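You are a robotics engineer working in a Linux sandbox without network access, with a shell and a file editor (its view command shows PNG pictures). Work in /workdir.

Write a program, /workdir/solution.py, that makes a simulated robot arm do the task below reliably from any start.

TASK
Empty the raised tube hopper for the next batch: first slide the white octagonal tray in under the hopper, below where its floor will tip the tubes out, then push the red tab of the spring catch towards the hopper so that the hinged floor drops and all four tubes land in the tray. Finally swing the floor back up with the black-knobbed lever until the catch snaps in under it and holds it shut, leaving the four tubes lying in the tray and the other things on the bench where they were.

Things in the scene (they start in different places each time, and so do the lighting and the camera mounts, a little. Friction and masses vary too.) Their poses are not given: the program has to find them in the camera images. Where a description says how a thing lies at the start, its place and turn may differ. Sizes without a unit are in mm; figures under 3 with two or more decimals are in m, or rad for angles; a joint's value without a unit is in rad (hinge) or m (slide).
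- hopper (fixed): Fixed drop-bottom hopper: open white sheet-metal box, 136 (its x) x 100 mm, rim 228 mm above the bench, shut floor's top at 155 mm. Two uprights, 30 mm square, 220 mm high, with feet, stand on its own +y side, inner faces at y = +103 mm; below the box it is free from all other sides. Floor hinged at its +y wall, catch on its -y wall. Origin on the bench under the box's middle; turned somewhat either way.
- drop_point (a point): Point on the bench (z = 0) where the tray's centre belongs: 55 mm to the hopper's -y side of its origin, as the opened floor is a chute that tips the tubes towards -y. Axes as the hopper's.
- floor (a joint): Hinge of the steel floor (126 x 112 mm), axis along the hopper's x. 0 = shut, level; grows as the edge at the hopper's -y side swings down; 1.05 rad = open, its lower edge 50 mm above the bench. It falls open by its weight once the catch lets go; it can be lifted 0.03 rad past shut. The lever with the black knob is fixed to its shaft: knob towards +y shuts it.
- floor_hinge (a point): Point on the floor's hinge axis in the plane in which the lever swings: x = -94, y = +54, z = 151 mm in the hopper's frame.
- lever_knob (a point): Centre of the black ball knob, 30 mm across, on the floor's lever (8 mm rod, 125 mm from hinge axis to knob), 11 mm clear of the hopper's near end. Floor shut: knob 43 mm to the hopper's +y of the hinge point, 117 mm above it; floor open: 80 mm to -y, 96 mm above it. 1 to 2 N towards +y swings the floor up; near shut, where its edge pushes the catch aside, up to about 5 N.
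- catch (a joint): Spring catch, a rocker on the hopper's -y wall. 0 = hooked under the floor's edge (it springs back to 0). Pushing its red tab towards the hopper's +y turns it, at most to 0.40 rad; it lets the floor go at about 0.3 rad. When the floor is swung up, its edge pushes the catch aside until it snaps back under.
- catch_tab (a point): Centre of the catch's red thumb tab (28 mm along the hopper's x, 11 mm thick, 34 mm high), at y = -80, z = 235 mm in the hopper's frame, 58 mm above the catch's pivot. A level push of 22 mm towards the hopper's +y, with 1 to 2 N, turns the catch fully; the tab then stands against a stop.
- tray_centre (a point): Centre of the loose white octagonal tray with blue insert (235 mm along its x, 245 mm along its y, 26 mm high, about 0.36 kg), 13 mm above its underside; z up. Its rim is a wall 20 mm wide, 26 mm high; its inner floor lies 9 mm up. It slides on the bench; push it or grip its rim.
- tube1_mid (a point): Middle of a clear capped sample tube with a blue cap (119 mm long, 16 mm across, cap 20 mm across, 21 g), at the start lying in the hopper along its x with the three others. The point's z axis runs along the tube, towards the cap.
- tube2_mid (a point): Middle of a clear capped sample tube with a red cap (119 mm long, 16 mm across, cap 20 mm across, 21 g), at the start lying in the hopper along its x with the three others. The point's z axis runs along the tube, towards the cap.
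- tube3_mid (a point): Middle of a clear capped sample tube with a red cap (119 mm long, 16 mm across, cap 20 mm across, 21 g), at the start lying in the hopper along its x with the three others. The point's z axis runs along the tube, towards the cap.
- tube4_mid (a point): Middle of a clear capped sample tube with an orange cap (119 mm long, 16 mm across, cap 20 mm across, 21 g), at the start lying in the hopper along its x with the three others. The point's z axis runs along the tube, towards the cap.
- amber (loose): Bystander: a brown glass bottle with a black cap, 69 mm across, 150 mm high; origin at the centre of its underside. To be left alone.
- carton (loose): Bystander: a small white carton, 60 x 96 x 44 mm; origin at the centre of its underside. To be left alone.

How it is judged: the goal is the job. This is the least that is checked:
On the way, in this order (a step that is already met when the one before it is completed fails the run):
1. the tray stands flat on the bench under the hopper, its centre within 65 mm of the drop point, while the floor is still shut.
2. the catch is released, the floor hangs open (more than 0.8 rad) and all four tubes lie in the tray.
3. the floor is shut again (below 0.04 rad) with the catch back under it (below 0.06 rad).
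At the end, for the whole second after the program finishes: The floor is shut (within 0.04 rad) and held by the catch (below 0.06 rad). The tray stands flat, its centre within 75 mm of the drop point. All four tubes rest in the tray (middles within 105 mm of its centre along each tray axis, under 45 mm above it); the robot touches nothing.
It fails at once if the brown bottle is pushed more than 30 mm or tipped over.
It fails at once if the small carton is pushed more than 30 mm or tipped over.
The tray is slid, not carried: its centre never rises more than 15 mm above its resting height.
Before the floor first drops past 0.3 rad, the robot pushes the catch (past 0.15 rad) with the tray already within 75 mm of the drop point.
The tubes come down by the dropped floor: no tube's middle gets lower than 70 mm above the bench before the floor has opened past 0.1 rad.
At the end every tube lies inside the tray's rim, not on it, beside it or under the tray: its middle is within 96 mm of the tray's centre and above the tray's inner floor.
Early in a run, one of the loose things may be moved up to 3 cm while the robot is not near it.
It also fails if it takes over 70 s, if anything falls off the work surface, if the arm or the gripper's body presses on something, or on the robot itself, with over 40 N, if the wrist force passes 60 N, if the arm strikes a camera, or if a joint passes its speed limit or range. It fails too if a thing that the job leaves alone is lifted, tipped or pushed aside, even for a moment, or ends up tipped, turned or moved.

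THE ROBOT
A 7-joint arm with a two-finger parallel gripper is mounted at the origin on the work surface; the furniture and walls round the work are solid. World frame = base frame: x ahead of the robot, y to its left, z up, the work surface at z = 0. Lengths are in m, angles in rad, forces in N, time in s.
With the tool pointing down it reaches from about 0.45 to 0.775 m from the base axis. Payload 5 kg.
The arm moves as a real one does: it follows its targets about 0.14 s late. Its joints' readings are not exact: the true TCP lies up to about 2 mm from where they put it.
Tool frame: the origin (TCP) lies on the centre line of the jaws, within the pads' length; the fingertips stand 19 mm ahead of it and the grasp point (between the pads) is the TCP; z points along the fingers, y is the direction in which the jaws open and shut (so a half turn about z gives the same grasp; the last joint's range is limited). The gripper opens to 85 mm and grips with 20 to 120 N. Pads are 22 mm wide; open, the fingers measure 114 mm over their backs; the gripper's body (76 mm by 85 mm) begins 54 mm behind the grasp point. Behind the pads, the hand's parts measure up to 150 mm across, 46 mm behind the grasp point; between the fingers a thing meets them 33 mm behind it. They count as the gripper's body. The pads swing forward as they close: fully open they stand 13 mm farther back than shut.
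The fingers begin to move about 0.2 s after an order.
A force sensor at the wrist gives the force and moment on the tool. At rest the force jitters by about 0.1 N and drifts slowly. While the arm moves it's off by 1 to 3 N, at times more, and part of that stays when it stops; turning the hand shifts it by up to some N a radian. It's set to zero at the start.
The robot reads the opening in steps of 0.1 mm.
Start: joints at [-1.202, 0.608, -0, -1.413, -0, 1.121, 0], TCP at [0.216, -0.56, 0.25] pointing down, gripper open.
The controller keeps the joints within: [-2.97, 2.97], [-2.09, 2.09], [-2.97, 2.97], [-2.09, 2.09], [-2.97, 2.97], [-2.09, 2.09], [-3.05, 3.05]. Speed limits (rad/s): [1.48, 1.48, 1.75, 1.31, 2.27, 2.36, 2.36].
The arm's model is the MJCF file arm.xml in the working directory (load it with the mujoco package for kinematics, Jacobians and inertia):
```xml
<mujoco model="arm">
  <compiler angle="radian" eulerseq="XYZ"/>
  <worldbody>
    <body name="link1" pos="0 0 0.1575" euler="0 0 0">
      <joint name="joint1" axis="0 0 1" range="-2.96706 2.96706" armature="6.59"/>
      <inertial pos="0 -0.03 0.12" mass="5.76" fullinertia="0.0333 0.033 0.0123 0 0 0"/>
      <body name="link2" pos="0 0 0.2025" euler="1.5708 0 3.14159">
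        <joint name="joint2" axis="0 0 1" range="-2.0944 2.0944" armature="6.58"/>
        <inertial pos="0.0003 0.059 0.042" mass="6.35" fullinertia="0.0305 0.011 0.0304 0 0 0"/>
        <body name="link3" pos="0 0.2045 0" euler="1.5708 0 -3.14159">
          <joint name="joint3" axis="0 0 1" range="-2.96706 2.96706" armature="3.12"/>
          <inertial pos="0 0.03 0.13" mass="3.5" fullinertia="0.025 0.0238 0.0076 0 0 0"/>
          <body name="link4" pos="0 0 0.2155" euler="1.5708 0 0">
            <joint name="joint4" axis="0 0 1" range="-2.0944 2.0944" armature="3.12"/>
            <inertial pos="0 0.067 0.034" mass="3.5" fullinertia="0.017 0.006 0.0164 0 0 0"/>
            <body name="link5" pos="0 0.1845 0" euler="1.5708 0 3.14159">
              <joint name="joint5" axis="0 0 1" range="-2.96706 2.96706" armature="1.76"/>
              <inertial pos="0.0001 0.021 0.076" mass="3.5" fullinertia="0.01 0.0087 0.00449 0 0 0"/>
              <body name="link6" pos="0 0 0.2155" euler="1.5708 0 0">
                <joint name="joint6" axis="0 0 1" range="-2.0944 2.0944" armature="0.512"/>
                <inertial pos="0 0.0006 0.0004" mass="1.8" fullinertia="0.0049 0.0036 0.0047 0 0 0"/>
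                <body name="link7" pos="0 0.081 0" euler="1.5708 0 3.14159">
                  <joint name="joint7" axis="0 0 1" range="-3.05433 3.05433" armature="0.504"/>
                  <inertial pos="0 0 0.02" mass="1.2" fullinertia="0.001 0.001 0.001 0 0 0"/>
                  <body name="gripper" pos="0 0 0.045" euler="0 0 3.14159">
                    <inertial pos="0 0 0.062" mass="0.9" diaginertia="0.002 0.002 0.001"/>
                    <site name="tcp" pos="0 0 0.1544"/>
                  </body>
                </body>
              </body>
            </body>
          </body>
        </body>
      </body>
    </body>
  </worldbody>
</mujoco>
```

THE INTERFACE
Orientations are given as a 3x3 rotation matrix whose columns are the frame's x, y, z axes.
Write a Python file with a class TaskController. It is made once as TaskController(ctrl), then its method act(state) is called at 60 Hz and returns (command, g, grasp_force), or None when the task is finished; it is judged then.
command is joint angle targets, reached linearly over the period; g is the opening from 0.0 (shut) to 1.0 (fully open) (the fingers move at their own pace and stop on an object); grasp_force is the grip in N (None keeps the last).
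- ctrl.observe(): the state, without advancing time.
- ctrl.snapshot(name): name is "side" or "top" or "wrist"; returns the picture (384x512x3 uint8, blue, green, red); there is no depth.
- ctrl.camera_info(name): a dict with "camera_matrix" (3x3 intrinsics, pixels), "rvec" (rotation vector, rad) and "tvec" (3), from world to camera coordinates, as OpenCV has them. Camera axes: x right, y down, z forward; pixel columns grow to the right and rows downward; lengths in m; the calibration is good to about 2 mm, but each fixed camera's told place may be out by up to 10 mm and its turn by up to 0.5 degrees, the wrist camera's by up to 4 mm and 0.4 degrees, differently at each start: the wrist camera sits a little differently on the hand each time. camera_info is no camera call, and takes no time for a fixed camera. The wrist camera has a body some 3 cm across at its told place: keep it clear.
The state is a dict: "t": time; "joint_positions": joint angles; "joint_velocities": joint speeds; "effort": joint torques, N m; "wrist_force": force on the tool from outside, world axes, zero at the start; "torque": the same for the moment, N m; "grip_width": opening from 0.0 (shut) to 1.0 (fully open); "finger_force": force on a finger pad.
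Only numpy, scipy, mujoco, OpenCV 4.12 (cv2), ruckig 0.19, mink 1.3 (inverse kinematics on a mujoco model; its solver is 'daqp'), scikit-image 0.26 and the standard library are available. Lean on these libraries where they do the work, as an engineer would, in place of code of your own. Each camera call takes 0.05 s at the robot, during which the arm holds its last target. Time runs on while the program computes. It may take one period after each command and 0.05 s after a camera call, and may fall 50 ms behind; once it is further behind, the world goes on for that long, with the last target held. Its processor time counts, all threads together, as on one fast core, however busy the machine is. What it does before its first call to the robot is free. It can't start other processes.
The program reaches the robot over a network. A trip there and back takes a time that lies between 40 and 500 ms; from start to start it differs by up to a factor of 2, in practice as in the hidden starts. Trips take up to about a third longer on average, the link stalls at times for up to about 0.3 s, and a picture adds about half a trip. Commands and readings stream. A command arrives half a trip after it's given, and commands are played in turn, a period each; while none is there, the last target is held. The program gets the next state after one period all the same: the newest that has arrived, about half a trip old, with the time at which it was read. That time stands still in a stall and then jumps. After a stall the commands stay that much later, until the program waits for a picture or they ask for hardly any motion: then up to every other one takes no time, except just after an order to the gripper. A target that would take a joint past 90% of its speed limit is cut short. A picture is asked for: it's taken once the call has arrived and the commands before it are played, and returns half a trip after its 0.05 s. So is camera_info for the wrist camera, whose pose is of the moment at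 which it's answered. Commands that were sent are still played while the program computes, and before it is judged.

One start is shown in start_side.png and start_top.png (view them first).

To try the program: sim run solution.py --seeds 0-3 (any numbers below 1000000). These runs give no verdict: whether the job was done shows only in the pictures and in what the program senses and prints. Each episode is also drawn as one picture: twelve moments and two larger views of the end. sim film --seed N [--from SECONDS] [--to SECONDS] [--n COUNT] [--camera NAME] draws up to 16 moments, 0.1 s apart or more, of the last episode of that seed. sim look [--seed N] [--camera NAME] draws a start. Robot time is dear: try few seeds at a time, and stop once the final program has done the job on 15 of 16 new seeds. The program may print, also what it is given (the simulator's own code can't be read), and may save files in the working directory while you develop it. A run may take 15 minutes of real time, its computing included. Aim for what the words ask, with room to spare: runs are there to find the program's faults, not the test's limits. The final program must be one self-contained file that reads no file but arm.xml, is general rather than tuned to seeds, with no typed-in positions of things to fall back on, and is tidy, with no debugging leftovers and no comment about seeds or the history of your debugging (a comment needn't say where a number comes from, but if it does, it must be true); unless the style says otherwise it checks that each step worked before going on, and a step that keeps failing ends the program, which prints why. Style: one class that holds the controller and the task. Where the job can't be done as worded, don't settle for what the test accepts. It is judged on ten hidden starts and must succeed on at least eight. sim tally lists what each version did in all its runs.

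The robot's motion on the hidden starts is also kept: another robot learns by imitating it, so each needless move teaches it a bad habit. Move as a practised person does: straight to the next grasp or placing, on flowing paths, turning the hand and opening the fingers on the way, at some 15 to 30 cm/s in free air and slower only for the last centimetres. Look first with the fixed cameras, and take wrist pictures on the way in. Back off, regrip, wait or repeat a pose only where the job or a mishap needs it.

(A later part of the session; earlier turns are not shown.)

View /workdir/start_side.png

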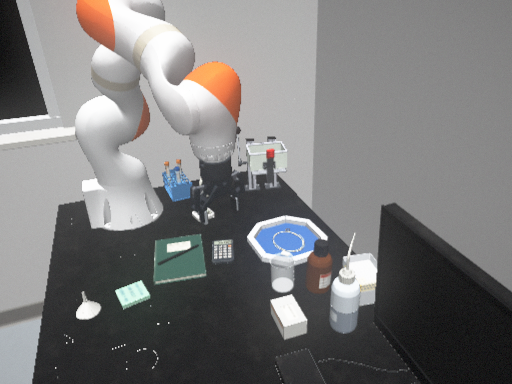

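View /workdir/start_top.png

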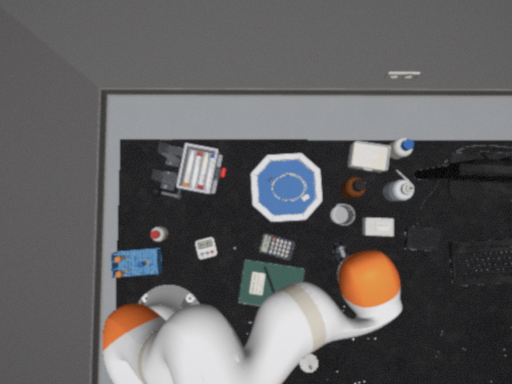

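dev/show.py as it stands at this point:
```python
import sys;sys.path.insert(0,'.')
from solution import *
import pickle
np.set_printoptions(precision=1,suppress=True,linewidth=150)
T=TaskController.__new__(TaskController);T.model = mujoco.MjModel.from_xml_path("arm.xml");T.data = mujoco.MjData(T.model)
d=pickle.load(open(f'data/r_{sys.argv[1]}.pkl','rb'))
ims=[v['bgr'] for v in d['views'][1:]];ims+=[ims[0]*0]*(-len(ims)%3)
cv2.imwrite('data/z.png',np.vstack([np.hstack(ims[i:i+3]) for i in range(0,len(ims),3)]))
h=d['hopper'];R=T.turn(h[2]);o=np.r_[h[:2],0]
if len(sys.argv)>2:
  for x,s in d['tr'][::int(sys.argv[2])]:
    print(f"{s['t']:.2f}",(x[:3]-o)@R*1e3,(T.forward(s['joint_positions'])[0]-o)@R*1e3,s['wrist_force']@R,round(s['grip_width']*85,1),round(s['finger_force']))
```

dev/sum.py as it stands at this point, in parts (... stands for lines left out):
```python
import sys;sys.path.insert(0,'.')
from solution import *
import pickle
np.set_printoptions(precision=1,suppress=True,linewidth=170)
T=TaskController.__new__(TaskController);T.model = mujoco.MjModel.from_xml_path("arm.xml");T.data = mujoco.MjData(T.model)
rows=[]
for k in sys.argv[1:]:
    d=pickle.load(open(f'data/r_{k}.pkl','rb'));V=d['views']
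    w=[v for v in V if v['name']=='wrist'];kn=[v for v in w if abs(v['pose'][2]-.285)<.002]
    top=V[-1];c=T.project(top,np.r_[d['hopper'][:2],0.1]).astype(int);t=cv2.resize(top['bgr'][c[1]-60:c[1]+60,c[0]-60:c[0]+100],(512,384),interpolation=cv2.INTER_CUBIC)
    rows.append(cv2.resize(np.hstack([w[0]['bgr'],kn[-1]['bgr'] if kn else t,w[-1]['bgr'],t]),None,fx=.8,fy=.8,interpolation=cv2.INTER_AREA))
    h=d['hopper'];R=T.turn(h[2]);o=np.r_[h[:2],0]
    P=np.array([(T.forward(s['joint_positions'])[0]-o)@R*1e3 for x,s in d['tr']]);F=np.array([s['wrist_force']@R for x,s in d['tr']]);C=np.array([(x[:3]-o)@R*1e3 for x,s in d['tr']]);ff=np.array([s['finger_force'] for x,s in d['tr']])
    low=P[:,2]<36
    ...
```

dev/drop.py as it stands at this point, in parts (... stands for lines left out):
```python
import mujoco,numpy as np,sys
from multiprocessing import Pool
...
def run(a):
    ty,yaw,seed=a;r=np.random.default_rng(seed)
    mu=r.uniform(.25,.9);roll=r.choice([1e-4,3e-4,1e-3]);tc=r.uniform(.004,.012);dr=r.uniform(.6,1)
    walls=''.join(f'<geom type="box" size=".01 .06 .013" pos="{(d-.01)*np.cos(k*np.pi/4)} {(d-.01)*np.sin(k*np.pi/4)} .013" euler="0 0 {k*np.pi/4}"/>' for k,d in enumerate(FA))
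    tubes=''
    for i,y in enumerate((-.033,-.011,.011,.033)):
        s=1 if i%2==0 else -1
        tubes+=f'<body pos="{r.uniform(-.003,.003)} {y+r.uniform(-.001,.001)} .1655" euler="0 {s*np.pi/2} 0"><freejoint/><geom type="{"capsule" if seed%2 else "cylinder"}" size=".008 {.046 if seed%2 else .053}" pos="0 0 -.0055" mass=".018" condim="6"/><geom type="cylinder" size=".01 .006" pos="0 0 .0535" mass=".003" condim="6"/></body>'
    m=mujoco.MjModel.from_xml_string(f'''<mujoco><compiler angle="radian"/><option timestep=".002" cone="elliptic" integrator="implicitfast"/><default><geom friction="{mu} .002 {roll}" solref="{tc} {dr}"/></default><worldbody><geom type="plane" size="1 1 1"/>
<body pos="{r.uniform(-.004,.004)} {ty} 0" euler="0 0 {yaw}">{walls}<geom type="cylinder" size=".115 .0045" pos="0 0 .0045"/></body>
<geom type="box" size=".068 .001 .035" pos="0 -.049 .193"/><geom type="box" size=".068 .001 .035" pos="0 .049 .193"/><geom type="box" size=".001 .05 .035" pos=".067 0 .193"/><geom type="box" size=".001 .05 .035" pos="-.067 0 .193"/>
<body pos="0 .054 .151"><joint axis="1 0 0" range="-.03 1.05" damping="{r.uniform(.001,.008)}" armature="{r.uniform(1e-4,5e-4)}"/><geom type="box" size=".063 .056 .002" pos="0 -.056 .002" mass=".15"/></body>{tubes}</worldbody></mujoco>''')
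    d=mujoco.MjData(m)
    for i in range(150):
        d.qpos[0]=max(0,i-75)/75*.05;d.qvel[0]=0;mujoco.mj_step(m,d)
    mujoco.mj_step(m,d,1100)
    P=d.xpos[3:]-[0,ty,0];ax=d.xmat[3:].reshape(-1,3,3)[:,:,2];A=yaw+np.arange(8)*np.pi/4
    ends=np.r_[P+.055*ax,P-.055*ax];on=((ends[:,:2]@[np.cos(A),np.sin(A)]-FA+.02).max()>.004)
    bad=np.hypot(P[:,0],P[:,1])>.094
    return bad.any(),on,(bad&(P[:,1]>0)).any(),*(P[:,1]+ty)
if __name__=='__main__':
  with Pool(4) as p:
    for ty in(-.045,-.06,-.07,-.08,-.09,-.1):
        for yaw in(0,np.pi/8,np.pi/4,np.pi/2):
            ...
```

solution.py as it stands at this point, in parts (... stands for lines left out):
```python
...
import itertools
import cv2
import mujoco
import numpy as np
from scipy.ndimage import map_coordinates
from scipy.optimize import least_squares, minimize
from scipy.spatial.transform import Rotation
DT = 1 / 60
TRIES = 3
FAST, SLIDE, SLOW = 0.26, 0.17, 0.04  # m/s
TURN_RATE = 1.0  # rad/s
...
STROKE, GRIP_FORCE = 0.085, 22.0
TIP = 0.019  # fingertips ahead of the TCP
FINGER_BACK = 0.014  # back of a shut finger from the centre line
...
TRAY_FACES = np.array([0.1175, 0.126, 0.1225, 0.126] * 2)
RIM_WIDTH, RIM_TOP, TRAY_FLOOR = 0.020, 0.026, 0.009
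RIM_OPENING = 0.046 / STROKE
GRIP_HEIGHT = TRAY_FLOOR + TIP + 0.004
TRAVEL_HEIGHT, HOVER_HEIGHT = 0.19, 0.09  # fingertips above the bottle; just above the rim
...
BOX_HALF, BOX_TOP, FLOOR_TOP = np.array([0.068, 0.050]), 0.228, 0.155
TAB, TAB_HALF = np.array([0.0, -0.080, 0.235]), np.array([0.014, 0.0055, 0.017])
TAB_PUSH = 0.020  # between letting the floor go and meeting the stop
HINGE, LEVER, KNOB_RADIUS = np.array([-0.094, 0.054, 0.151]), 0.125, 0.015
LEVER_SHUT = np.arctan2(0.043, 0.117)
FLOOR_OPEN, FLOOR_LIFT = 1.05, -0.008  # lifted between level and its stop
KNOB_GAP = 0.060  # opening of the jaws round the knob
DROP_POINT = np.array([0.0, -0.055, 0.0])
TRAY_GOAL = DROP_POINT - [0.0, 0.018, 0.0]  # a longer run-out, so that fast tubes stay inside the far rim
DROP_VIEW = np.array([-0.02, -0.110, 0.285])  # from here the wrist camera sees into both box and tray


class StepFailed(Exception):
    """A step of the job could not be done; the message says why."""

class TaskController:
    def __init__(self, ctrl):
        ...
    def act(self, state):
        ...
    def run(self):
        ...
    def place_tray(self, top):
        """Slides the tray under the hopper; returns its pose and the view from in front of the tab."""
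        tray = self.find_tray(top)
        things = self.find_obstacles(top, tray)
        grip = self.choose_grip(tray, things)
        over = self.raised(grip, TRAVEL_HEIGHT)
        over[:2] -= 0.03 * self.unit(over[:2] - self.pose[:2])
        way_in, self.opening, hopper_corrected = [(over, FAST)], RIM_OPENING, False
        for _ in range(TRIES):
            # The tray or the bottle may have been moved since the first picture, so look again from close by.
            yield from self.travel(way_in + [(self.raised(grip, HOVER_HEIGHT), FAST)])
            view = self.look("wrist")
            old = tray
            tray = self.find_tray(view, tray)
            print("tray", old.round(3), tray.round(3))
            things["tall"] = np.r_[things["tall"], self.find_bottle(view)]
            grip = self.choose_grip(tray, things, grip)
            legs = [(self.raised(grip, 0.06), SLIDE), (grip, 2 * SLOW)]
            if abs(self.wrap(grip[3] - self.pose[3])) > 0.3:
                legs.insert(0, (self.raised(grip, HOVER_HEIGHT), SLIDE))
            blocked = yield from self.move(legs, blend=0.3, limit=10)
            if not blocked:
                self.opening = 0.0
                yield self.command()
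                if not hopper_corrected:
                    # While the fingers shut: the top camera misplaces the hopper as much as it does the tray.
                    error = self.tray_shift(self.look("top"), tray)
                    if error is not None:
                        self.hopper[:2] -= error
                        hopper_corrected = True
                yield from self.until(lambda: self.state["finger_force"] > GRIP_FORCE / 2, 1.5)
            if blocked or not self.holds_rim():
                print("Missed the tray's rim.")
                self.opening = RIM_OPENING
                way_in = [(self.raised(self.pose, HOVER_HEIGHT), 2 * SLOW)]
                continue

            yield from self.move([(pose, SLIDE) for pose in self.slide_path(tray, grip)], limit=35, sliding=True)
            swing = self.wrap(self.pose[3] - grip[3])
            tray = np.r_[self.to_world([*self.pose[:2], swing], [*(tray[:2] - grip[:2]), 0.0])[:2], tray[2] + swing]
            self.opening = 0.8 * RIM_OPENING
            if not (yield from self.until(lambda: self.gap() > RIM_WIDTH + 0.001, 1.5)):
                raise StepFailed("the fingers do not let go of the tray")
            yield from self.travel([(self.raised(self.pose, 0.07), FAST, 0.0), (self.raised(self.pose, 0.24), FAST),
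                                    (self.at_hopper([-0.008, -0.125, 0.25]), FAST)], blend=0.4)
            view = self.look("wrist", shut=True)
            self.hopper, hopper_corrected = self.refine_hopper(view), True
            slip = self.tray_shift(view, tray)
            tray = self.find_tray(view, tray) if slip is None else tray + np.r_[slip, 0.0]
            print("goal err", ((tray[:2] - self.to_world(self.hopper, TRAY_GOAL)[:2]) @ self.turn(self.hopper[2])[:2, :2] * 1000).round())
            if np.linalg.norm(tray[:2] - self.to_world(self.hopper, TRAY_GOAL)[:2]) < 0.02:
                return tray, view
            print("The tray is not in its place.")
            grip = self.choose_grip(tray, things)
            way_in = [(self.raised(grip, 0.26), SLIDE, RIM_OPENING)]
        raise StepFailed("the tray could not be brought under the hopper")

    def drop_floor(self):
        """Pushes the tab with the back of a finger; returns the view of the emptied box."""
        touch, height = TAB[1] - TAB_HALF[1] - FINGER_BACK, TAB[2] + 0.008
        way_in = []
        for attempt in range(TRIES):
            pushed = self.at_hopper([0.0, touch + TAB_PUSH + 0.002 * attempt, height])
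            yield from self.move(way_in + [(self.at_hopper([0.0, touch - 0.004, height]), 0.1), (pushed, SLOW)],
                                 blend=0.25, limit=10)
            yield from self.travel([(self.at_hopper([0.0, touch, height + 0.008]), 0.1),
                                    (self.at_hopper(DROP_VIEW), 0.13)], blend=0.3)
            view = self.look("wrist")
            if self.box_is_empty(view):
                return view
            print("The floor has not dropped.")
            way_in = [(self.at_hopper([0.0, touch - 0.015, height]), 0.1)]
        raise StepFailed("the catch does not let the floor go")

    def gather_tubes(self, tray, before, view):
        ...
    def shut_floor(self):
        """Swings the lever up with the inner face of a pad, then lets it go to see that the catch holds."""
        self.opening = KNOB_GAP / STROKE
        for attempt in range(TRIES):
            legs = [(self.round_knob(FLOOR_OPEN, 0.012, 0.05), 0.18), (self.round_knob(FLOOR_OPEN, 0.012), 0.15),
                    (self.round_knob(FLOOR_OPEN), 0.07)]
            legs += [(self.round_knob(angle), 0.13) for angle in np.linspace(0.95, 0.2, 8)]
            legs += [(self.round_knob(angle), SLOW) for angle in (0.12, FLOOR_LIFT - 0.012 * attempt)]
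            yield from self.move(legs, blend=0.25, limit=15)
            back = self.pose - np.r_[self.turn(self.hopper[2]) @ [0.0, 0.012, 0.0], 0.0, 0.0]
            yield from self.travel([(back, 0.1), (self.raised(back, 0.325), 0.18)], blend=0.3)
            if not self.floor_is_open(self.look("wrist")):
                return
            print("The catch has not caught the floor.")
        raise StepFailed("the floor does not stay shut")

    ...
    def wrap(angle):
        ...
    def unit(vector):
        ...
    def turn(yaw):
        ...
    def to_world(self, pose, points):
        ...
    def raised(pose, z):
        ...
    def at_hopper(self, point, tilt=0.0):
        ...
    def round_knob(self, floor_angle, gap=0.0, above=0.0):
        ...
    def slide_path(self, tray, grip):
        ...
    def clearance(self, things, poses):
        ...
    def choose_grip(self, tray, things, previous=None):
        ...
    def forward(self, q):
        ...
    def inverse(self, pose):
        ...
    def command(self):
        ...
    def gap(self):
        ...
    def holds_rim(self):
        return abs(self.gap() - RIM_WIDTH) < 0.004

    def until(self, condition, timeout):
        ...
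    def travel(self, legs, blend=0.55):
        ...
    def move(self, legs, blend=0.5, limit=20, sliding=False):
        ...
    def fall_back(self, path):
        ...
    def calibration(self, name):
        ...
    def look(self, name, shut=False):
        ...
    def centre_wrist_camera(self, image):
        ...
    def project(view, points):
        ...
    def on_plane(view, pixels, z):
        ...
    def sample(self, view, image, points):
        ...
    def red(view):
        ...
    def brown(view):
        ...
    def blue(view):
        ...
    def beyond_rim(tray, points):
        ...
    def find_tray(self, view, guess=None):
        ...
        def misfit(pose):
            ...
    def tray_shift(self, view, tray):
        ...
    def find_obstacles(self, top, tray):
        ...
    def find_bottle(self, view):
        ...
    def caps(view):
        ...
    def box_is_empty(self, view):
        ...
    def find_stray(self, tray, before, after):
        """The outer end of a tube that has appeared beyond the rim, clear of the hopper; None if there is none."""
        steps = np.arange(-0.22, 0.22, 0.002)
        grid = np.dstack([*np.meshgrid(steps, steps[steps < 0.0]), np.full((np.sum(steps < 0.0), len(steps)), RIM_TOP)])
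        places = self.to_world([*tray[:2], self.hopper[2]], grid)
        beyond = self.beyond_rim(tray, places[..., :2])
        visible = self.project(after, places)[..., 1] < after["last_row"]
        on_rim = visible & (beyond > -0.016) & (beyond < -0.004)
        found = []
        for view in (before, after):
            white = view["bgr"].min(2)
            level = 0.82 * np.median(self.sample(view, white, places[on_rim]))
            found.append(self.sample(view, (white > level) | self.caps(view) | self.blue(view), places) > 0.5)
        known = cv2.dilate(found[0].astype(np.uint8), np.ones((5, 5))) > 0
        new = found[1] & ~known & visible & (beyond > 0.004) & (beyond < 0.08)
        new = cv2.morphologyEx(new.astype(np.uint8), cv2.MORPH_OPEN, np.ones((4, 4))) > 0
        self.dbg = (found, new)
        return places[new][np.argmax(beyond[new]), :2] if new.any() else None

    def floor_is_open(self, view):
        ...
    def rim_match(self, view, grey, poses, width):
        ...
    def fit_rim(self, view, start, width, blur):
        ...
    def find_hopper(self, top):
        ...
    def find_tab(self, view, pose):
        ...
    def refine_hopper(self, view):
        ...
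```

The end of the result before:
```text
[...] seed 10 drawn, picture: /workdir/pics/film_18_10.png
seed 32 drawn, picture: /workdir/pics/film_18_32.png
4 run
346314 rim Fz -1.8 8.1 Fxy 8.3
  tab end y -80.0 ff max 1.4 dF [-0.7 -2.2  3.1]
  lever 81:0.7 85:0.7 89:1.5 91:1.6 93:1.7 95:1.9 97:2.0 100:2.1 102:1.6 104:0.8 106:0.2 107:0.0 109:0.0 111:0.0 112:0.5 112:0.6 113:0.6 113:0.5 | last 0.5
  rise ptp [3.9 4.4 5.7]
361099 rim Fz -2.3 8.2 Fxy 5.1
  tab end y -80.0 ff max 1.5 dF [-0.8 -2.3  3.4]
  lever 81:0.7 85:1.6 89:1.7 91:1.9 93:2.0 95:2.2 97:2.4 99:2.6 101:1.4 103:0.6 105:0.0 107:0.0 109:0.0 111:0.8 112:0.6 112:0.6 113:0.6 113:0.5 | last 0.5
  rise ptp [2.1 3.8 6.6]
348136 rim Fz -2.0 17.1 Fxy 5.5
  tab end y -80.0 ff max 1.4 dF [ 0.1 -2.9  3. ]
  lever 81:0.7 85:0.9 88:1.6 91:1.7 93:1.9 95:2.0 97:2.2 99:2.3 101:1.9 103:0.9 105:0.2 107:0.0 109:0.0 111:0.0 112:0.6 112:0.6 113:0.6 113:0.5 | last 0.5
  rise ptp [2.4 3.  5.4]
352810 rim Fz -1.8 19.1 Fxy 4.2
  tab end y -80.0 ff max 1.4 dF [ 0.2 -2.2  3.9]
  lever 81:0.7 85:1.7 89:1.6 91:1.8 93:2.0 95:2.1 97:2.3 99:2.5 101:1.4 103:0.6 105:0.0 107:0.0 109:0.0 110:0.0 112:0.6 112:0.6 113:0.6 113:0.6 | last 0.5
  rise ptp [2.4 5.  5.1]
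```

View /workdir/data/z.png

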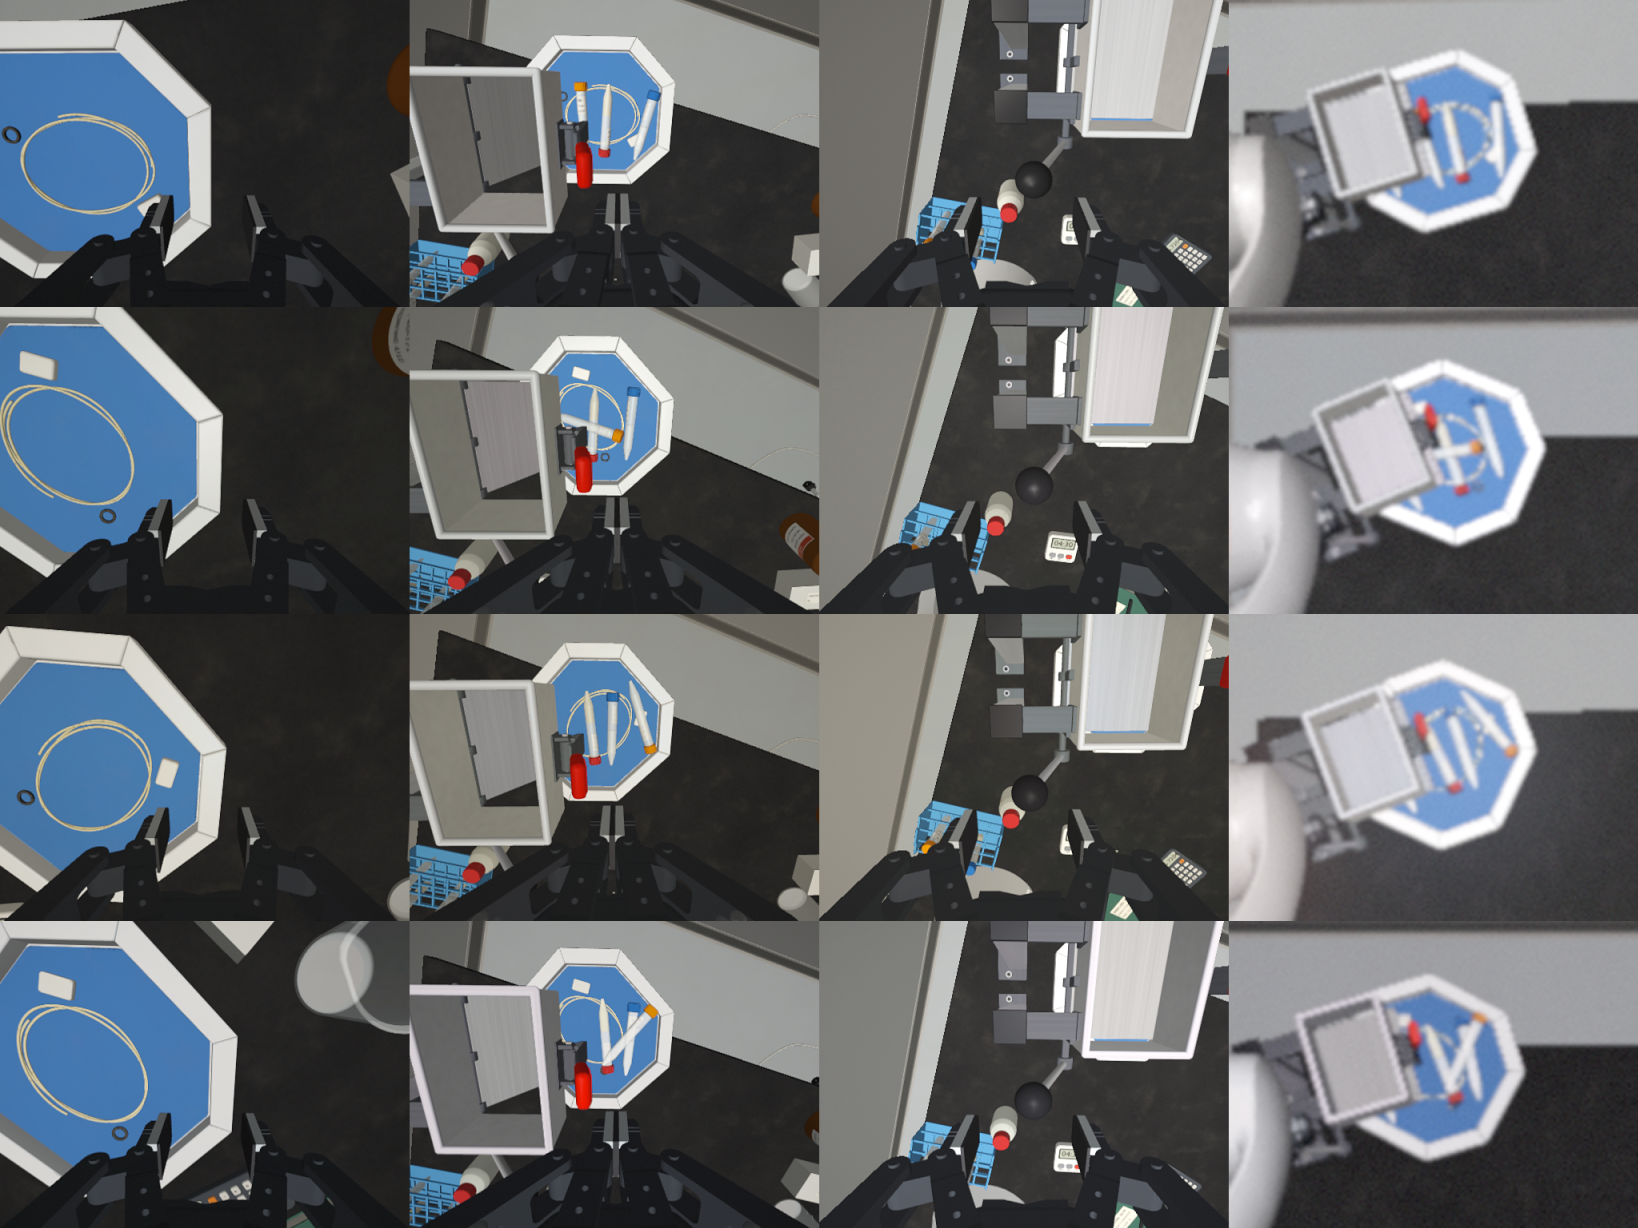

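```bash
cd /workdir; cat > dev/side.py <<'E'
import sys;sys.path.insert(0,'.')
from solution import *
import pickle
T=TaskController.__new__(TaskController);o=[]
for k in sys.argv[1:]:
    d=pickle.load(open(f'data/r_{k}.pkl','rb'));v=d['views'][-2];c=T.project(v,T.to_world(d['hopper'],[0,-.07,.02])).astype(int)
    o.append(cv2.resize(v['bgr'][c[1]-32:c[1]+26,c[0]-48:c[0]+48],None,fx=6,fy=6,interpolation=cv2.INTER_CUBIC))
cv2.imwrite('data/s.png',np.vstack([np.hstack(o[i:i+2]) for i in range(0,len(o),2)]))
E
python dev/side.py $(awk '$1=="log"{print $2}' data/out.txt)
python - <<'E'
s=open('solution.py').read()
i=s.index('        steps = np.arange(-0.22');j=s.index('        on_rim =')
s=s[:i]+'''        x, y = np.meshgrid(np.arange(-0.2, 0.2, 0.002), np.arange(-0.3, TAB[1], 0.002))
        places = self.to_world(self.hopper, np.dstack([x, y, np.full_like(x, RIM_TOP)]))
        beyond = self.beyond_rim(tray, places[..., :2])
        visible = np.all([self.project(view, places)[..., 1] < view["last_row"] for view in (before, after)], axis=0)
'''+s[j:]
s=s.replace('[0.0, 0.018, 0.0]','[0.0, 0.022, 0.0]')
open('solution.py','w').write(s)
E
cat solution.py dev/hook.py > dev/f1.py; python - <<'E'
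s=open('dev/f1.py').read()
s=s.replace('TAB_PUSH + 0.002 * attempt','(TAB_PUSH if attempt else 0.008)').replace('(0.12, FLOOR_LIFT - 0.012 * attempt)','((0.12, FLOOR_LIFT) if attempt else (0.19,0.18))')
s=s.replace('        return abs(self.gap() - RIM_WIDTH) < 0.004','        self.n=getattr(self,"n",0)+1\n        return self.n>1 and abs(self.gap() - RIM_WIDTH) < 0.004')
s=s.replace('self.hopper[:2] -= error','self.hopper[:2] -= error+[0.012,0.022]')
open('dev/f1.py','w').write(s)
s=open('solution.py').read()+open('dev/hook.py').read()
open('dev/f2.py','w').write(s.replace('[0.0, 0.022, 0.0]','[0.0, -0.005, 0.0]'))
E
sim run dev/f1.py --seeds 10; sim run dev/f2.py --seeds 2,10,32 | tee data/out.txt;python dev/sum.py $(awk '$1=="log"{print $2}' data/out.txt)
```

View /workdir/data/s.png

View /workdir/data/z.png

```text
seed 10: ran (30.4 s, 0.52 s of it while the program computed)
  peaks (forces smoothed over 0.04 s; joint_speed as a share of its limit): {'wrist_N': 7.95, 'joint_speed': 0.41}
  printed:
    tray [ 0.457 -0.226  0.945] [ 0.454 -0.232  0.889]
    topmatch [0.74 0.67 0.05 0.   0.   0.   0.19 0.68] [-2.08166817e-17  4.00000000e-03  0.00000000e+00]
    Missed the tray's rim.
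    tray [ 0.454 -0.232  0.889] [ 0.452 -0.231  0.905]
    hopper [ 0.5399 -0.0366  0.3454] [ 0.5458 -0.0094  0.3506] [ 0.5472 -0.0134  0.3506] 0.68
    topmatch [0.95 0.   0.51 0.62 0.98 0.95 0.99 0.91] [-0.002  0.004  0.   ]
    goal err [-16. -15.]
    The tray is not in its place.
    tray [ 0.564 -0.105  1.131] [ 0.564 -0.109  1.121]
    hopper [ 0.5472 -0.0134  0.3506] [ 0.5461 -0.01    0.3539] [ 0.5477 -0.0142  0.3539] 0.55
    topmatch [0.   0.12 0.84 0.75 0.99 0.88 0.96 0.52] [-2.08166817e-17  4.00000000e-03  0.00000000e+00]
    goal err [1. 5.]
    cap share 0.0996
    The floor has not dropped.
    cap share 0.0
    blue share 0.63
    The catch has not caught the floor.
    blue share 0.0
    Done: the tubes are in the tray and the floor is latched.
    log 348136
seed 10 drawn, picture: /workdir/pics/film_19_10.png
1 run
seed 2: ran (15.47 s, 0.2 s of it while the program computed)
  peaks (forces smoothed over 0.04 s; joint_speed as a share of its limit): {'wrist_N': 5.61, 'joint_speed': 0.36}
  printed:
    tray [ 0.515 -0.261 -0.152] [ 0.518 -0.256 -0.143]
    topmatch [0.73 0.74 0.74 0.43 0.   0.   0.   0.02] [0.01  0.004 0.   ]
    hopper [ 0.5639 -0.032   0.2795] [ 0.5583 -0.0262  0.2934] [ 0.5602 -0.0325  0.2934] 0.58
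    topmatch [1.   0.58 0.   0.   0.79 0.88 1.   0.99] [-0.002  0.002  0.   ]
    goal err [2. 2.]
    cap share 0.0
    blue share 0.0
    Done: the tubes are in the tray and the floor is latched.
    log 346314
seed 10: ran (15.52 s, 0.21 s of it while the program computed)
  peaks (forces smoothed over 0.04 s; joint_speed as a share of its limit): {'wrist_N': 5.94, 'joint_speed': 0.36}
  printed:
    tray [ 0.457 -0.226  0.945] [ 0.454 -0.232  0.889]
    topmatch [0.74 0.67 0.05 0.   0.   0.   0.19 0.68] [-2.08166817e-17  4.00000000e-03  0.00000000e+00]
    hopper [ 0.5519 -0.0146  0.3454] [ 0.5454 -0.0094  0.3516] [ 0.547  -0.0138  0.3516] 0.57
    topmatch [0.57 0.   0.   0.73 1.   0.99 1.   0.72] [-0.002  0.004  0.   ]
    goal err [4. 2.]
    cap share 0.0
    blue share 0.0
    Done: the tubes are in the tray and the floor is latched.
    log 348136
seed 32: ran (21.01 s, 0.06 s of it while the program computed)
  peaks (forces smoothed over 0.04 s; joint_speed as a share of its limit): {'wrist_N': 5.9, 'joint_speed': 0.9}
  printed:
    tray [ 0.461 -0.38   1.545] [ 0.462 -0.398 -0.031]
    topmatch [0.69 0.71 0.61 0.75 0.23 0.   0.02 0.28] [-2.08166817e-17  1.40000000e-02  0.00000000e+00]
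    hopper [ 0.5835 -0.0278  0.3058] [ 0.5766 -0.0259  0.3215] [ 0.5782 -0.0308  0.3215] 0.53
    topmatch [0.53 0.   0.   0.42 0.84 1.   0.89 1.  ] [-0.004  0.004  0.   ]
    goal err [3. 6.]
    cap share 0.0
    A tube sticks out of the tray.
    blue share 0.0
    Done: the tubes are in the tray and the floor is latched.
    log 352810
seed 2 drawn, picture: /workdir/pics/film_22_2.png
seed 10 drawn, picture: /workdir/pics/film_22_10.png
seed 32 drawn, picture: /workdir/pics/film_22_32.png
3 run
346314 rim Fz -2.3 8.1 Fxy 8.3
  tab end y -80.0 ff max 1.4 dF [-0.7 -2.2  3. ]
  lever 81:0.7 85:0.7 89:1.5 91:1.6 93:1.7 95:1.8 97:1.9 100:2.0 102:1.8 104:0.9 106:0.3 107:0.0 109:0.0 111:0.0 112:0.3 112:0.6 113:0.6 113:0.5 | last 0.5
  rise ptp [4.1 4.  4.3]
348136 rim Fz -1.9 17.1 Fxy 5.6
  tab end y -80.0 ff max 1.4 dF [-0.7 -2.4  3.6]
  lever 81:0.7 85:1.9 89:1.6 91:1.8 93:2.0 95:2.2 97:2.3 99:2.5 101:1.5 103:0.8 105:0.1 107:0.0 109:0.0 111:0.0 112:0.6 112:0.6 113:0.6 113:0.5 | last 0.5
  rise ptp [2.4 3.  4.7]
352810 rim Fz -2.0 19.1 Fxy 4.6
  tab end y -80.0 ff max 1.4 dF [ 0.8 -3.3  3.4]
  lever 81:0.7 85:1.5 89:1.6 91:1.8 93:2.0 95:2.2 97:2.3 99:2.5 101:1.4 103:0.6 105:0.0 107:0.0 109:0.0 111:0.8 112:0.6 112:0.6 113:0.6 113:0.6 | last 0.6
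  rise ptp [3.1 4.3 3.4]
```

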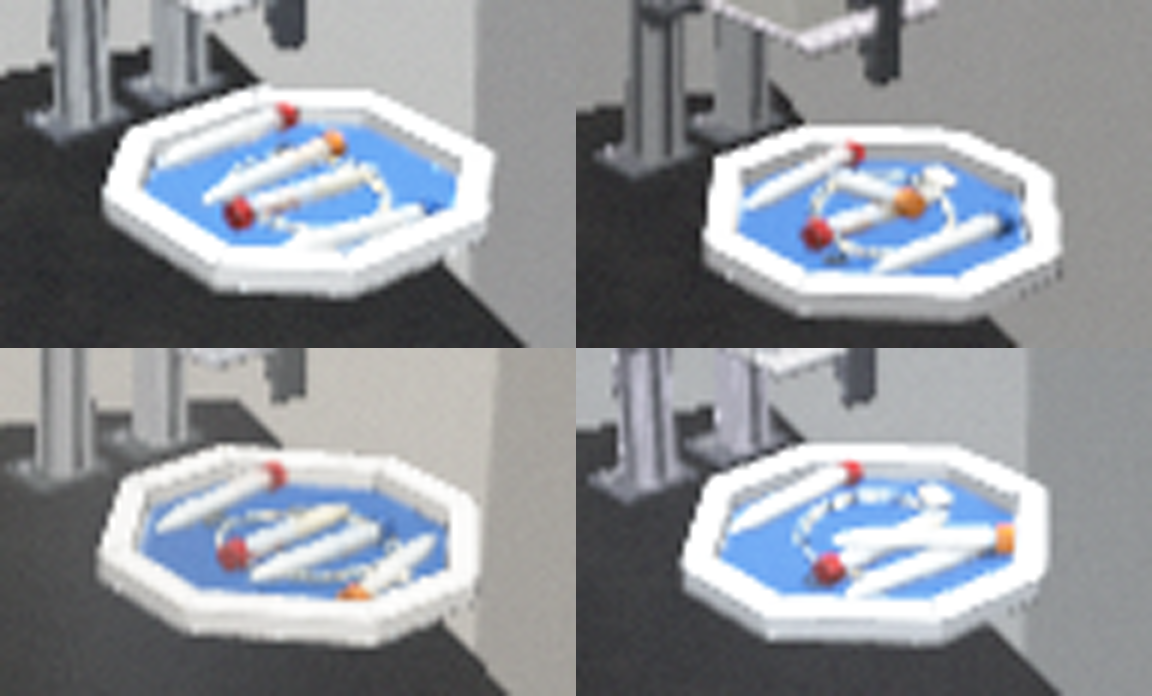

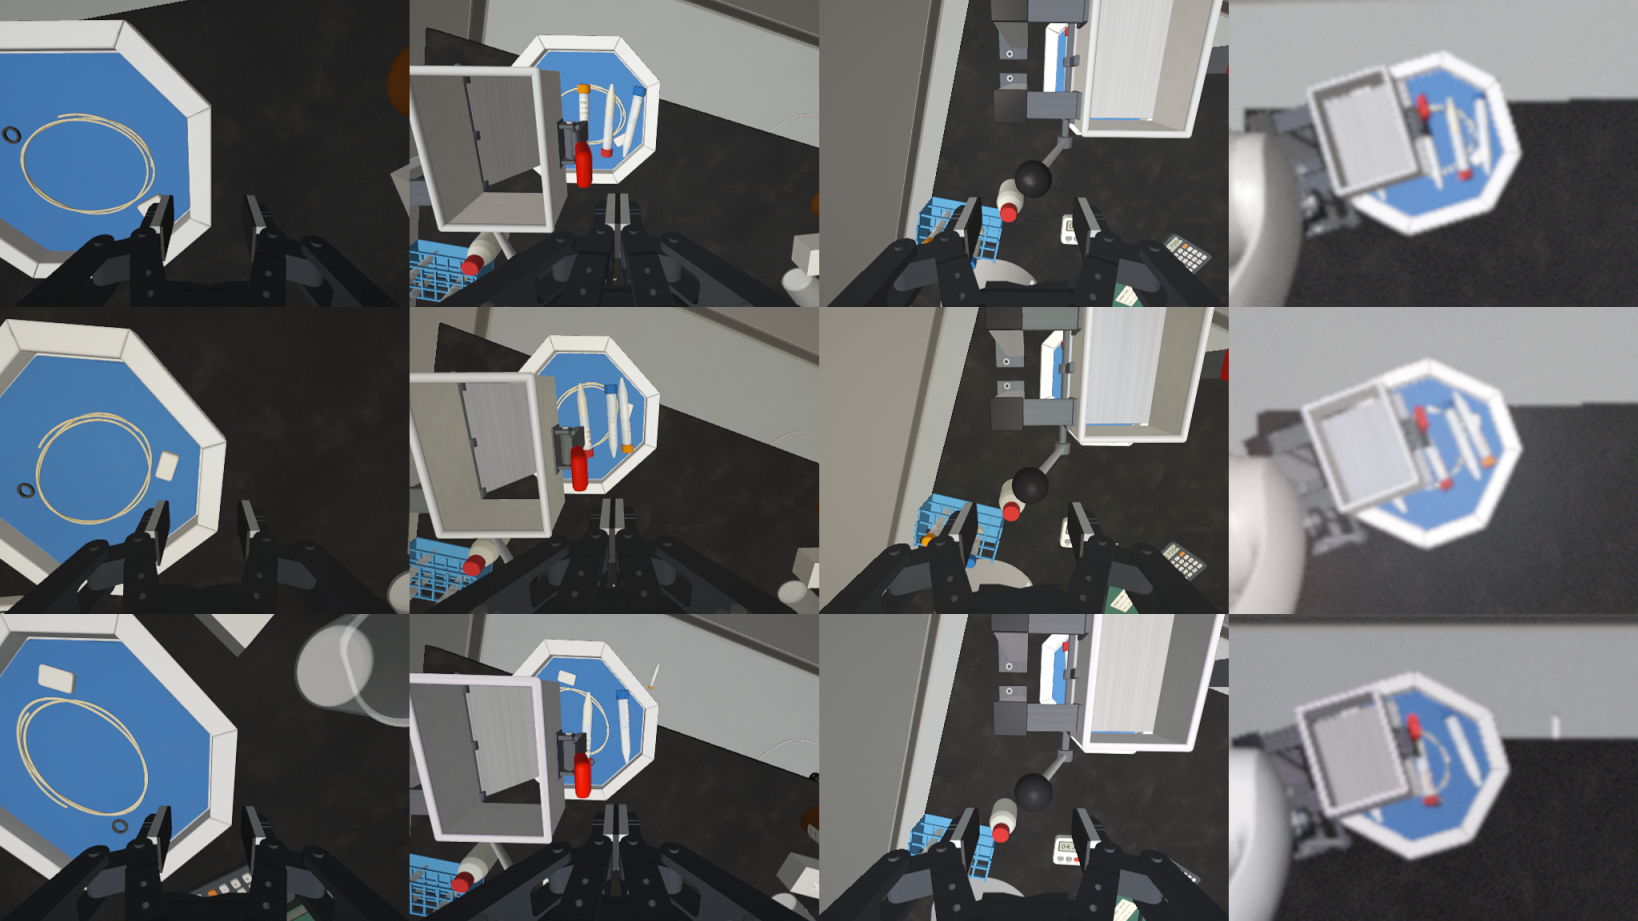

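```bash
cd /workdir; python dev/show.py 352810 8 | awk '$1>9&&$1<17'; python - <<'E'
import pickle,numpy as np
d=pickle.load(open('data/r_352810.pkl','rb'))
v=np.array([s['joint_velocities'] for x,s in d['tr']])/[1.48,1.48,1.75,1.31,2.27,2.36,2.36]
i,j=np.unravel_index(np.abs(v).argmax(),v.shape);print(d['tr'][i][1]['t'],j,v[i].round(2),d['tr'][i][1]['joint_positions'],d['tr'][i][0])
E
```

View /workdir/data/z.png

```text
9.03 [ -0.  -79.5 243. ] [  0.1 -82.3 243.2] [ 3.4 -1.5  3.1] -0.0 1
9.16 [  0.  -83.  244.4] [  0.1 -80.2 243.2] [ 3.7 -1.7  1.2] -0.0 1
9.30 [ -0.3 -93.9 249.2] [ -0.  -80.8 243.5] [ 3.  -0.8 -1.4] -0.0 1
9.43 [  -5.  -101.9  259.4] [ -0. -87. 246.] [ 2.6 -0.8 -2.3] -0.0 1
9.57 [ -13.3 -106.5  273.6] [ -2.1 -97.  252.9] [ 3.7 -1.  -2. ] -0.0 0
9.70 [ -19.3 -109.6  283.7] [  -8.4 -103.4  264.9] [ 2.6 -0.1  0.3] -0.0 0
9.83 [ -20. -110.  285.] [ -15.6 -107.7  277.6] [2.1 0.3 1.3] 0.0 0
10.13 [ -18.9 -111.1  285. ] [ -19.9 -110.   284.9] [ 3.2  0.8 -0.2] 0.0 0
10.27 [ -10.8 -119.5  285. ] [ -19.6 -110.3  285. ] [2.6 1.  0. ] 0.0 0
10.40 [   7.7 -138.4  285. ] [ -15.8 -114.2  285.1] [ 2.1  2.4 -0.7] 0.0 0
10.53 [  31.5 -162.7  285. ] [  -3.3 -126.9  285.3] [ 3.3  0.8 -1. ] 0.0 0
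10.67 [  55.2 -187.   284.3] [  17.3 -147.9  285.4] [ 2.2  0.  -0.1] 0.0 0
10.80 [  73.6 -205.8  276. ] [  40.2 -171.3  285.2] [4.1 0.8 0.1] 0.0 0
10.93 [  81.6 -214.1  252.8] [  60.2 -191.8  282.6] [4.2 0.6 1.8] 0.0 0
11.07 [  82.7 -215.2  219.7] [  76.3 -208.5  267.1] [6.6 0.8 1.4] 0.0 0
11.20 [  82.7 -215.2  185. ] [  81.6 -214.   239.8] [4.5 0.6 0.6] 0.0 0
11.33 [  82.7 -215.2  150.3] [  82.7 -215.1  206.7] [3.2 0.6 0.2] 0.0 0
11.47 [  82.7 -215.2  116.7] [  82.9 -215.3  172.3] [ 3.4  0.9 -0.3] 0.0 0
11.60 [  82.7 -215.2   91.5] [  82.9 -215.3  137.9] [3.6 1.  0.6] 0.0 0
11.73 [  82.7 -215.2   81.2] [  82.8 -215.2  107.4] [ 4.1  2.1 -2.8] 0.0 0
11.87 [  82.7 -215.2   80. ] [  82.6 -215.1   88.2] [ 2.9  1.9 -1.4] 0.0 0
12.00 [  82.7 -215.2   78.4] [  82.6 -215.1   81.4] [ 2.9  1.8 -1.1] 0.0 0
12.13 [  82.7 -215.2   69.3] [  82.7 -215.2   79.8] [3.7 1.5 0.9] 0.0 0
12.26 [  82.7 -215.2   58.7] [  82.8 -215.2   75.3] [3.1 1.4 0.9] 0.0 0
12.40 [  81.8 -213.2   50.1] [  82.7 -215.2   65.3] [3.4 1.8 1.1] 0.0 0
12.53 [  77.8 -204.6   49. ] [  82.5 -214.7   55.8] [ 3.2  0.3 -0.2] 0.0 0
12.67 [  73.2 -194.9   49. ] [  80.  -209.7   50. ] [ 3.6  1.1 -0.7] 0.0 0
12.80 [  68.7 -185.3   49. ] [  76.1 -200.9   49.1] [ 3.7  1.3 -0.3] 0.0 0
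12.93 [  64.2 -175.6   49. ] [  71.7 -191.4   49. ] [4.  1.8 0.1] 0.0 0
13.06 [  59.7 -166.    49. ] [  67.5 -182.4   49. ] [3.2 0.7 0.9] 0.0 0
13.20 [  55.2 -156.3   49. ] [  62.6 -172.1   49. ] [3.9 1.2 0. ] 0.0 0
13.33 [  50.7 -146.6   49. ] [  58.1 -162.5   49. ] [ 3.5  1.6 -0.4] 0.0 0
13.46 [  46.4 -137.4   49. ] [  53.9 -153.4   49. ] [3.6 1.1 0.2] 0.0 0
13.59 [  44.9 -134.4   49. ] [  49.4 -143.8   49. ] [ 2.6  1.9 -0.2] 0.0 0
13.73 [  44.9 -134.3   49.4] [  46.  -136.4   49. ] [3.4 2.  0.2] 0.0 0
13.87 [  44.9 -134.3   56.1] [  45.1 -134.7   49.1] [ 3.2  1.7 -0.3] 0.0 0
14.00 [  44.9 -134.3   77.3] [  44.9 -134.4   51.7] [ 3.6  1.2 -1.4] 0.0 0
14.13 [  44.9 -134.3  109.7] [  44.8 -134.3   64.2] [ 3.1  1.3 -1.5] 0.0 0
14.26 [  44.9 -134.3  144.3] [  44.9 -134.3   87.9] [ 3.1  1.  -0.6] 0.0 0
14.40 [  44.9 -134.3  179. ] [  45.1 -134.5  122.6] [3.7 1.3 0.2] 0.0 0
14.53 [  44.9 -134.3  213.7] [  45.2 -134.5  156.9] [ 3.1 -0.4 -0.9] -0.0 0
14.67 [  44.4 -134.2  247.4] [  45.2 -134.6  191.6] [ 2.7  1.6 -0. ] -0.0 0
14.80 [  39.2 -132.2  273. ] [  45.1 -134.5  226.1] [ 4.2  1.3 -0.7] 0.0 0
14.93 [  25.5 -127.1  283.7] [  42.8 -133.6  256.8] [ 3.7  0.3 -0.1] 0.0 0
15.07 [   6.6 -120.   285. ] [  34.1 -130.3  276.4] [4.  0.6 0.7] 0.0 0
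15.20 [  -9.9 -113.8  285. ] [  18.3 -124.4  283.5] [2.7 2.1 1.1] 0.0 0
15.33 [ -18.3 -110.6  285. ] [   0.5 -117.8  284.9] [3.5 1.2 0. ] 0.0 0
15.47 [ -20. -110.  285.] [ -12.7 -112.8  285.1] [2.2 0.3 0. ] 0.0 0
15.77 [ -21.  -109.2  285. ] [ -19.8 -110.1  285. ] [2.9 0.4 0.1] 0.0 0
15.90 [-33.6 -98.2 285.3] [ -20.2 -109.8  285. ] [3.9 0.6 0.1] 0.0 0
16.03 [-51.7 -82.5 285.6] [ -26.  -104.5  285. ] [ 4.7  0.5 -0.2] 7.1 0
16.17 [-69.9 -66.8 286. ] [-41.2 -91.9 284.9] [ 3.3 -0.  -0.9] 26.9 0
16.30 [-87.3 -51.2 285.7] [-59.  -76.7 285.1] [ 2.3 -1.6 -0.6] 46.7 0
16.43 [-94.  -39.1 274.8] [-76.9 -61.1 285.3] [ 2.2 -1.6  1.2] 60.0 0
16.57 [-94.  -29.1 257.6] [-89.8 -47.2 281. ] [ 1.8 -1.7 -0. ] 60.0 0
16.69 [-94.  -19.6 245.7] [-93.2 -36.6 268.7] [ 2.3 -1.  -1.9] 60.0 0
16.83 [-94.  -10.9 249.3] [-93.8 -25.6 252.6] [ 2.6  0.9 -2.7] 60.0 0
16.97 [-94.    1.3 259. ] [-94.  -16.5 247.9] [ 2.8 -0.3 -2.6] 60.0 0
10.9 3 [-0.04  0.47 -0.    0.9  -0.    0.2  -0.31] [-2.69885909e-01  8.74738690e-01 -8.96166082e-06 -8.59947289e-01
 -1.03146327e-05  1.40660377e+00 -9.13191184e-01] [ 0.72191814 -0.20737055  0.25989127  0.74930345  0.        ]
```

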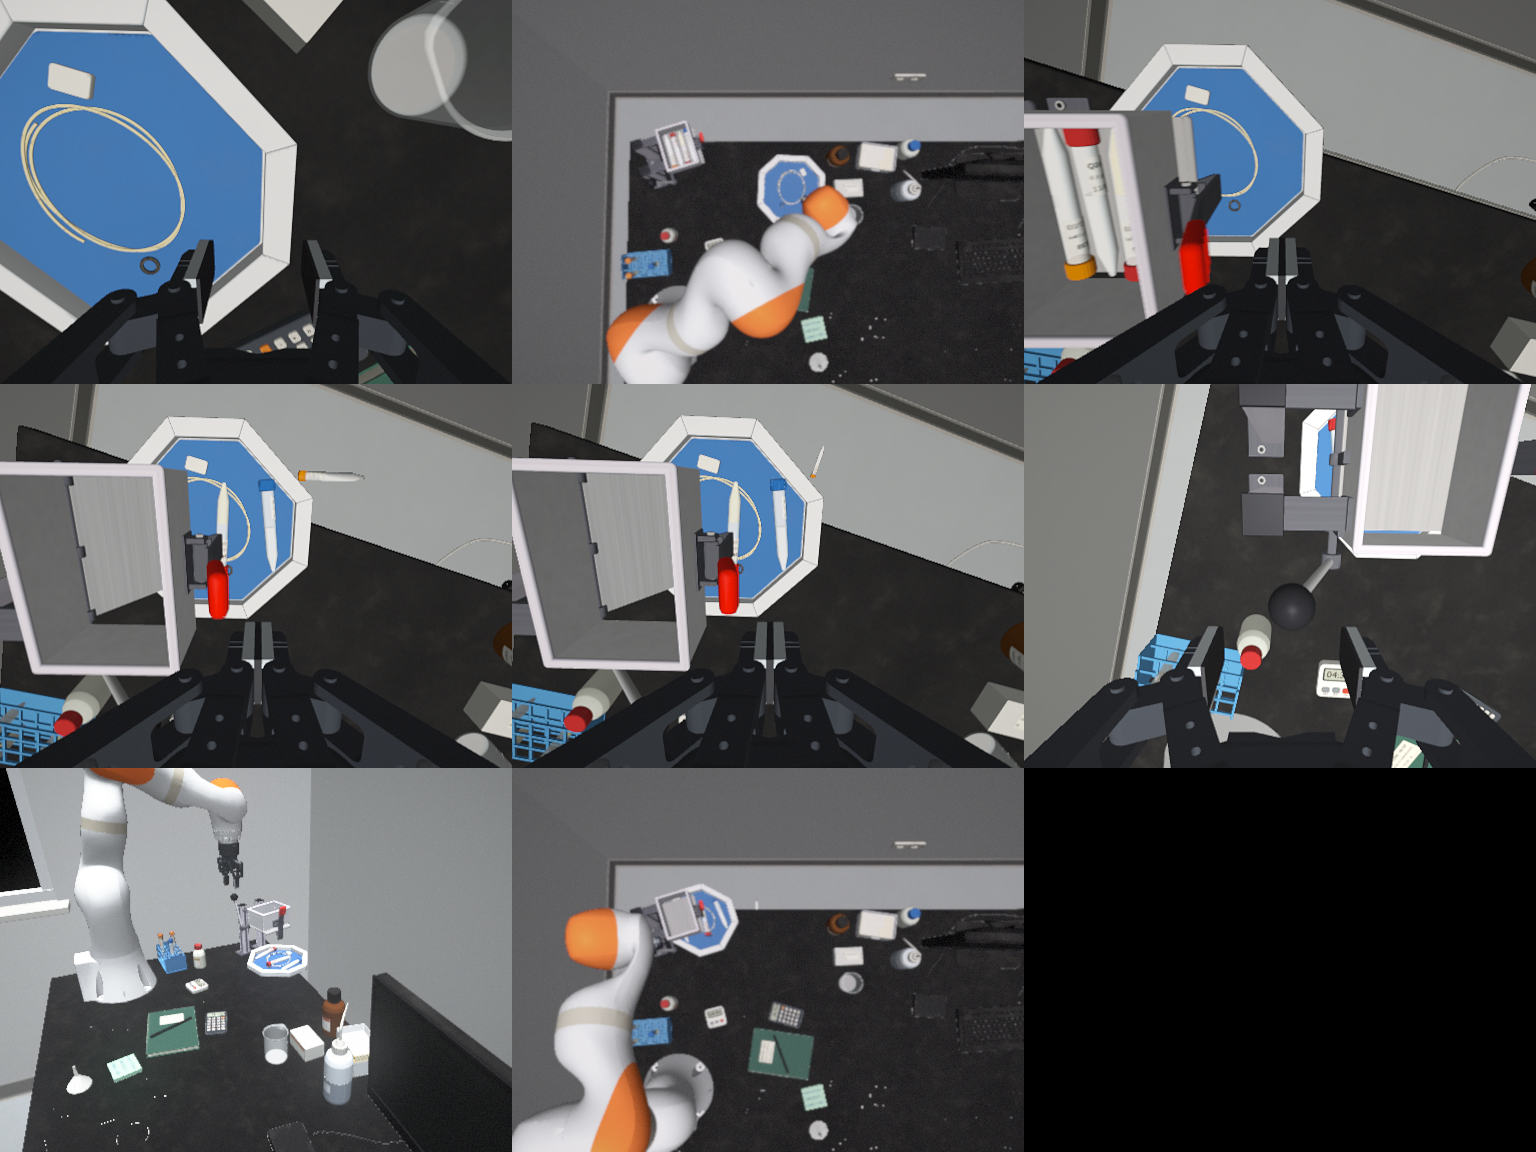

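```bash
cd /workdir; sed -e 's/mu=r.uniform(.25,.9)/mu=r.uniform(.12,.6)/; s/dr=r.uniform(.6,1)/dr=r.uniform(.35,1)/; s/for ty in(-.045.*:/for ty in(-.055,-.07,-.076,-.082,-.088):/; s/for yaw in(0,np.pi\/8,/for yaw in(0,/; s/range(200)/range(600)/; s/step(m,d,1100)/step(m,d,700)/' dev/drop.py > dev/drop2.py; python dev/drop2.py
```

```bash
cd /workdir; python - <<'E'
import sys;sys.path.insert(0,'.')
from solution import *
import pickle
T=TaskController.__new__(TaskController)
for k in (346314,348136,352810,361099):
    d=pickle.load(open(f'data/r_{k}.pkl','rb'))
    for v in (d['views'][4],d['views'][-2]):
        g=T.on_plane(v,np.dstack(np.indices((384,512))[::-1]),.02);m=np.linalg.norm(g-T.to_world(d['hopper'],[0,-.06,0])[:2],axis=2)<.11
        b=v['hsv'][m&(T.blue(v)>0)];print(k,v['name'],np.percentile(b[:,1],[50,90,97,99,99.8]),np.percentile(b[:,2],[.2,1,3,10,50]))
E
```

```text
-0.055 0 out/onrim/back [0.053 0.105 0.003] y med [-128.    9. -100.  -45.] max y 95 28.0
-0.055 0.79 out/onrim/back [0.05  0.108 0.003] y med [-124.    8.  -99.  -45.] max y 95 20.0
-0.055 1.57 out/onrim/back [0.05  0.103 0.007] y med [-128.    9. -100.  -44.] max y 95 27.0
-0.07 0 out/onrim/back [0.037 0.08  0.003] y med [-136.    5. -111.  -49.] max y 95 14.0
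-0.07 0.79 out/onrim/back [0.028 0.092 0.003] y med [-134.   -2. -108.  -50.] max y 95 5.0
-0.07 1.57 out/onrim/back [0.033 0.077 0.002] y med [-136.    4. -110.  -48.] max y 95 13.0
-0.076 0 out/onrim/back [0.028 0.07  0.01 ] y med [-141.    1. -114.  -50.] max y 95 8.0
-0.076 0.79 out/onrim/back [0.025 0.075 0.   ] y med [-138.   -6. -116.  -53.] max y 95 -1.0
-0.076 1.57 out/onrim/back [0.027 0.07  0.008] y med [-141.    1. -112.  -50.] max y 95 7.0
-0.082 0 out/onrim/back [0.023 0.067 0.003] y med [-146.   -3. -118.  -51.] max y 95 2.0
-0.082 0.79 out/onrim/back [0.022 0.08  0.003] y med [-143.  -11. -123.  -59.] max y 95 -7.0
-0.082 1.57 out/onrim/back [0.025 0.068 0.002] y med [-145.   -3. -116.  -51.] max y 95 2.0
-0.088 0 out/onrim/back [0.018 0.055 0.005] y med [-151.   -8. -125.  -55.] max y 95 -4.0
-0.088 0.79 out/onrim/back [0.035 0.085 0.003] y med [-148.  -16. -140.  -72.] max y 95 -13.0
-0.088 1.57 out/onrim/back [0.018 0.067 0.002] y med [-150.   -8. -125.  -55.] max y 95 -4.0
```

```text
346314 wrist [151. 155. 161. 189. 194.] [119.   148.39 170.   198.   200.  ]
346314 side [139.    143.    145.    150.72  165.674] [192.466 203.35  214.21  227.    244.   ]
348136 wrist [147. 151. 158. 187. 193.] [122.22 146.   162.   180.   182.  ]
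348136 side [109. 123. 125. 127. 134.] [172.38 179.35 186.   194.   206.  ]
352810 wrist [153.   156.   164.   192.   197.81] [125.76 151.   166.   184.   186.  ]
352810 side [133.   137.   140.   142.46 151.46] [145.08 163.78 190.86 219.   243.  ]
361099 wrist [148. 152. 160. 187. 192.] [111.378 145.    169.    190.    193.   ]
361099 side [137.   145.   147.   158.8  165.72] [121.568 134.92  173.92  199.    236.   ]
```

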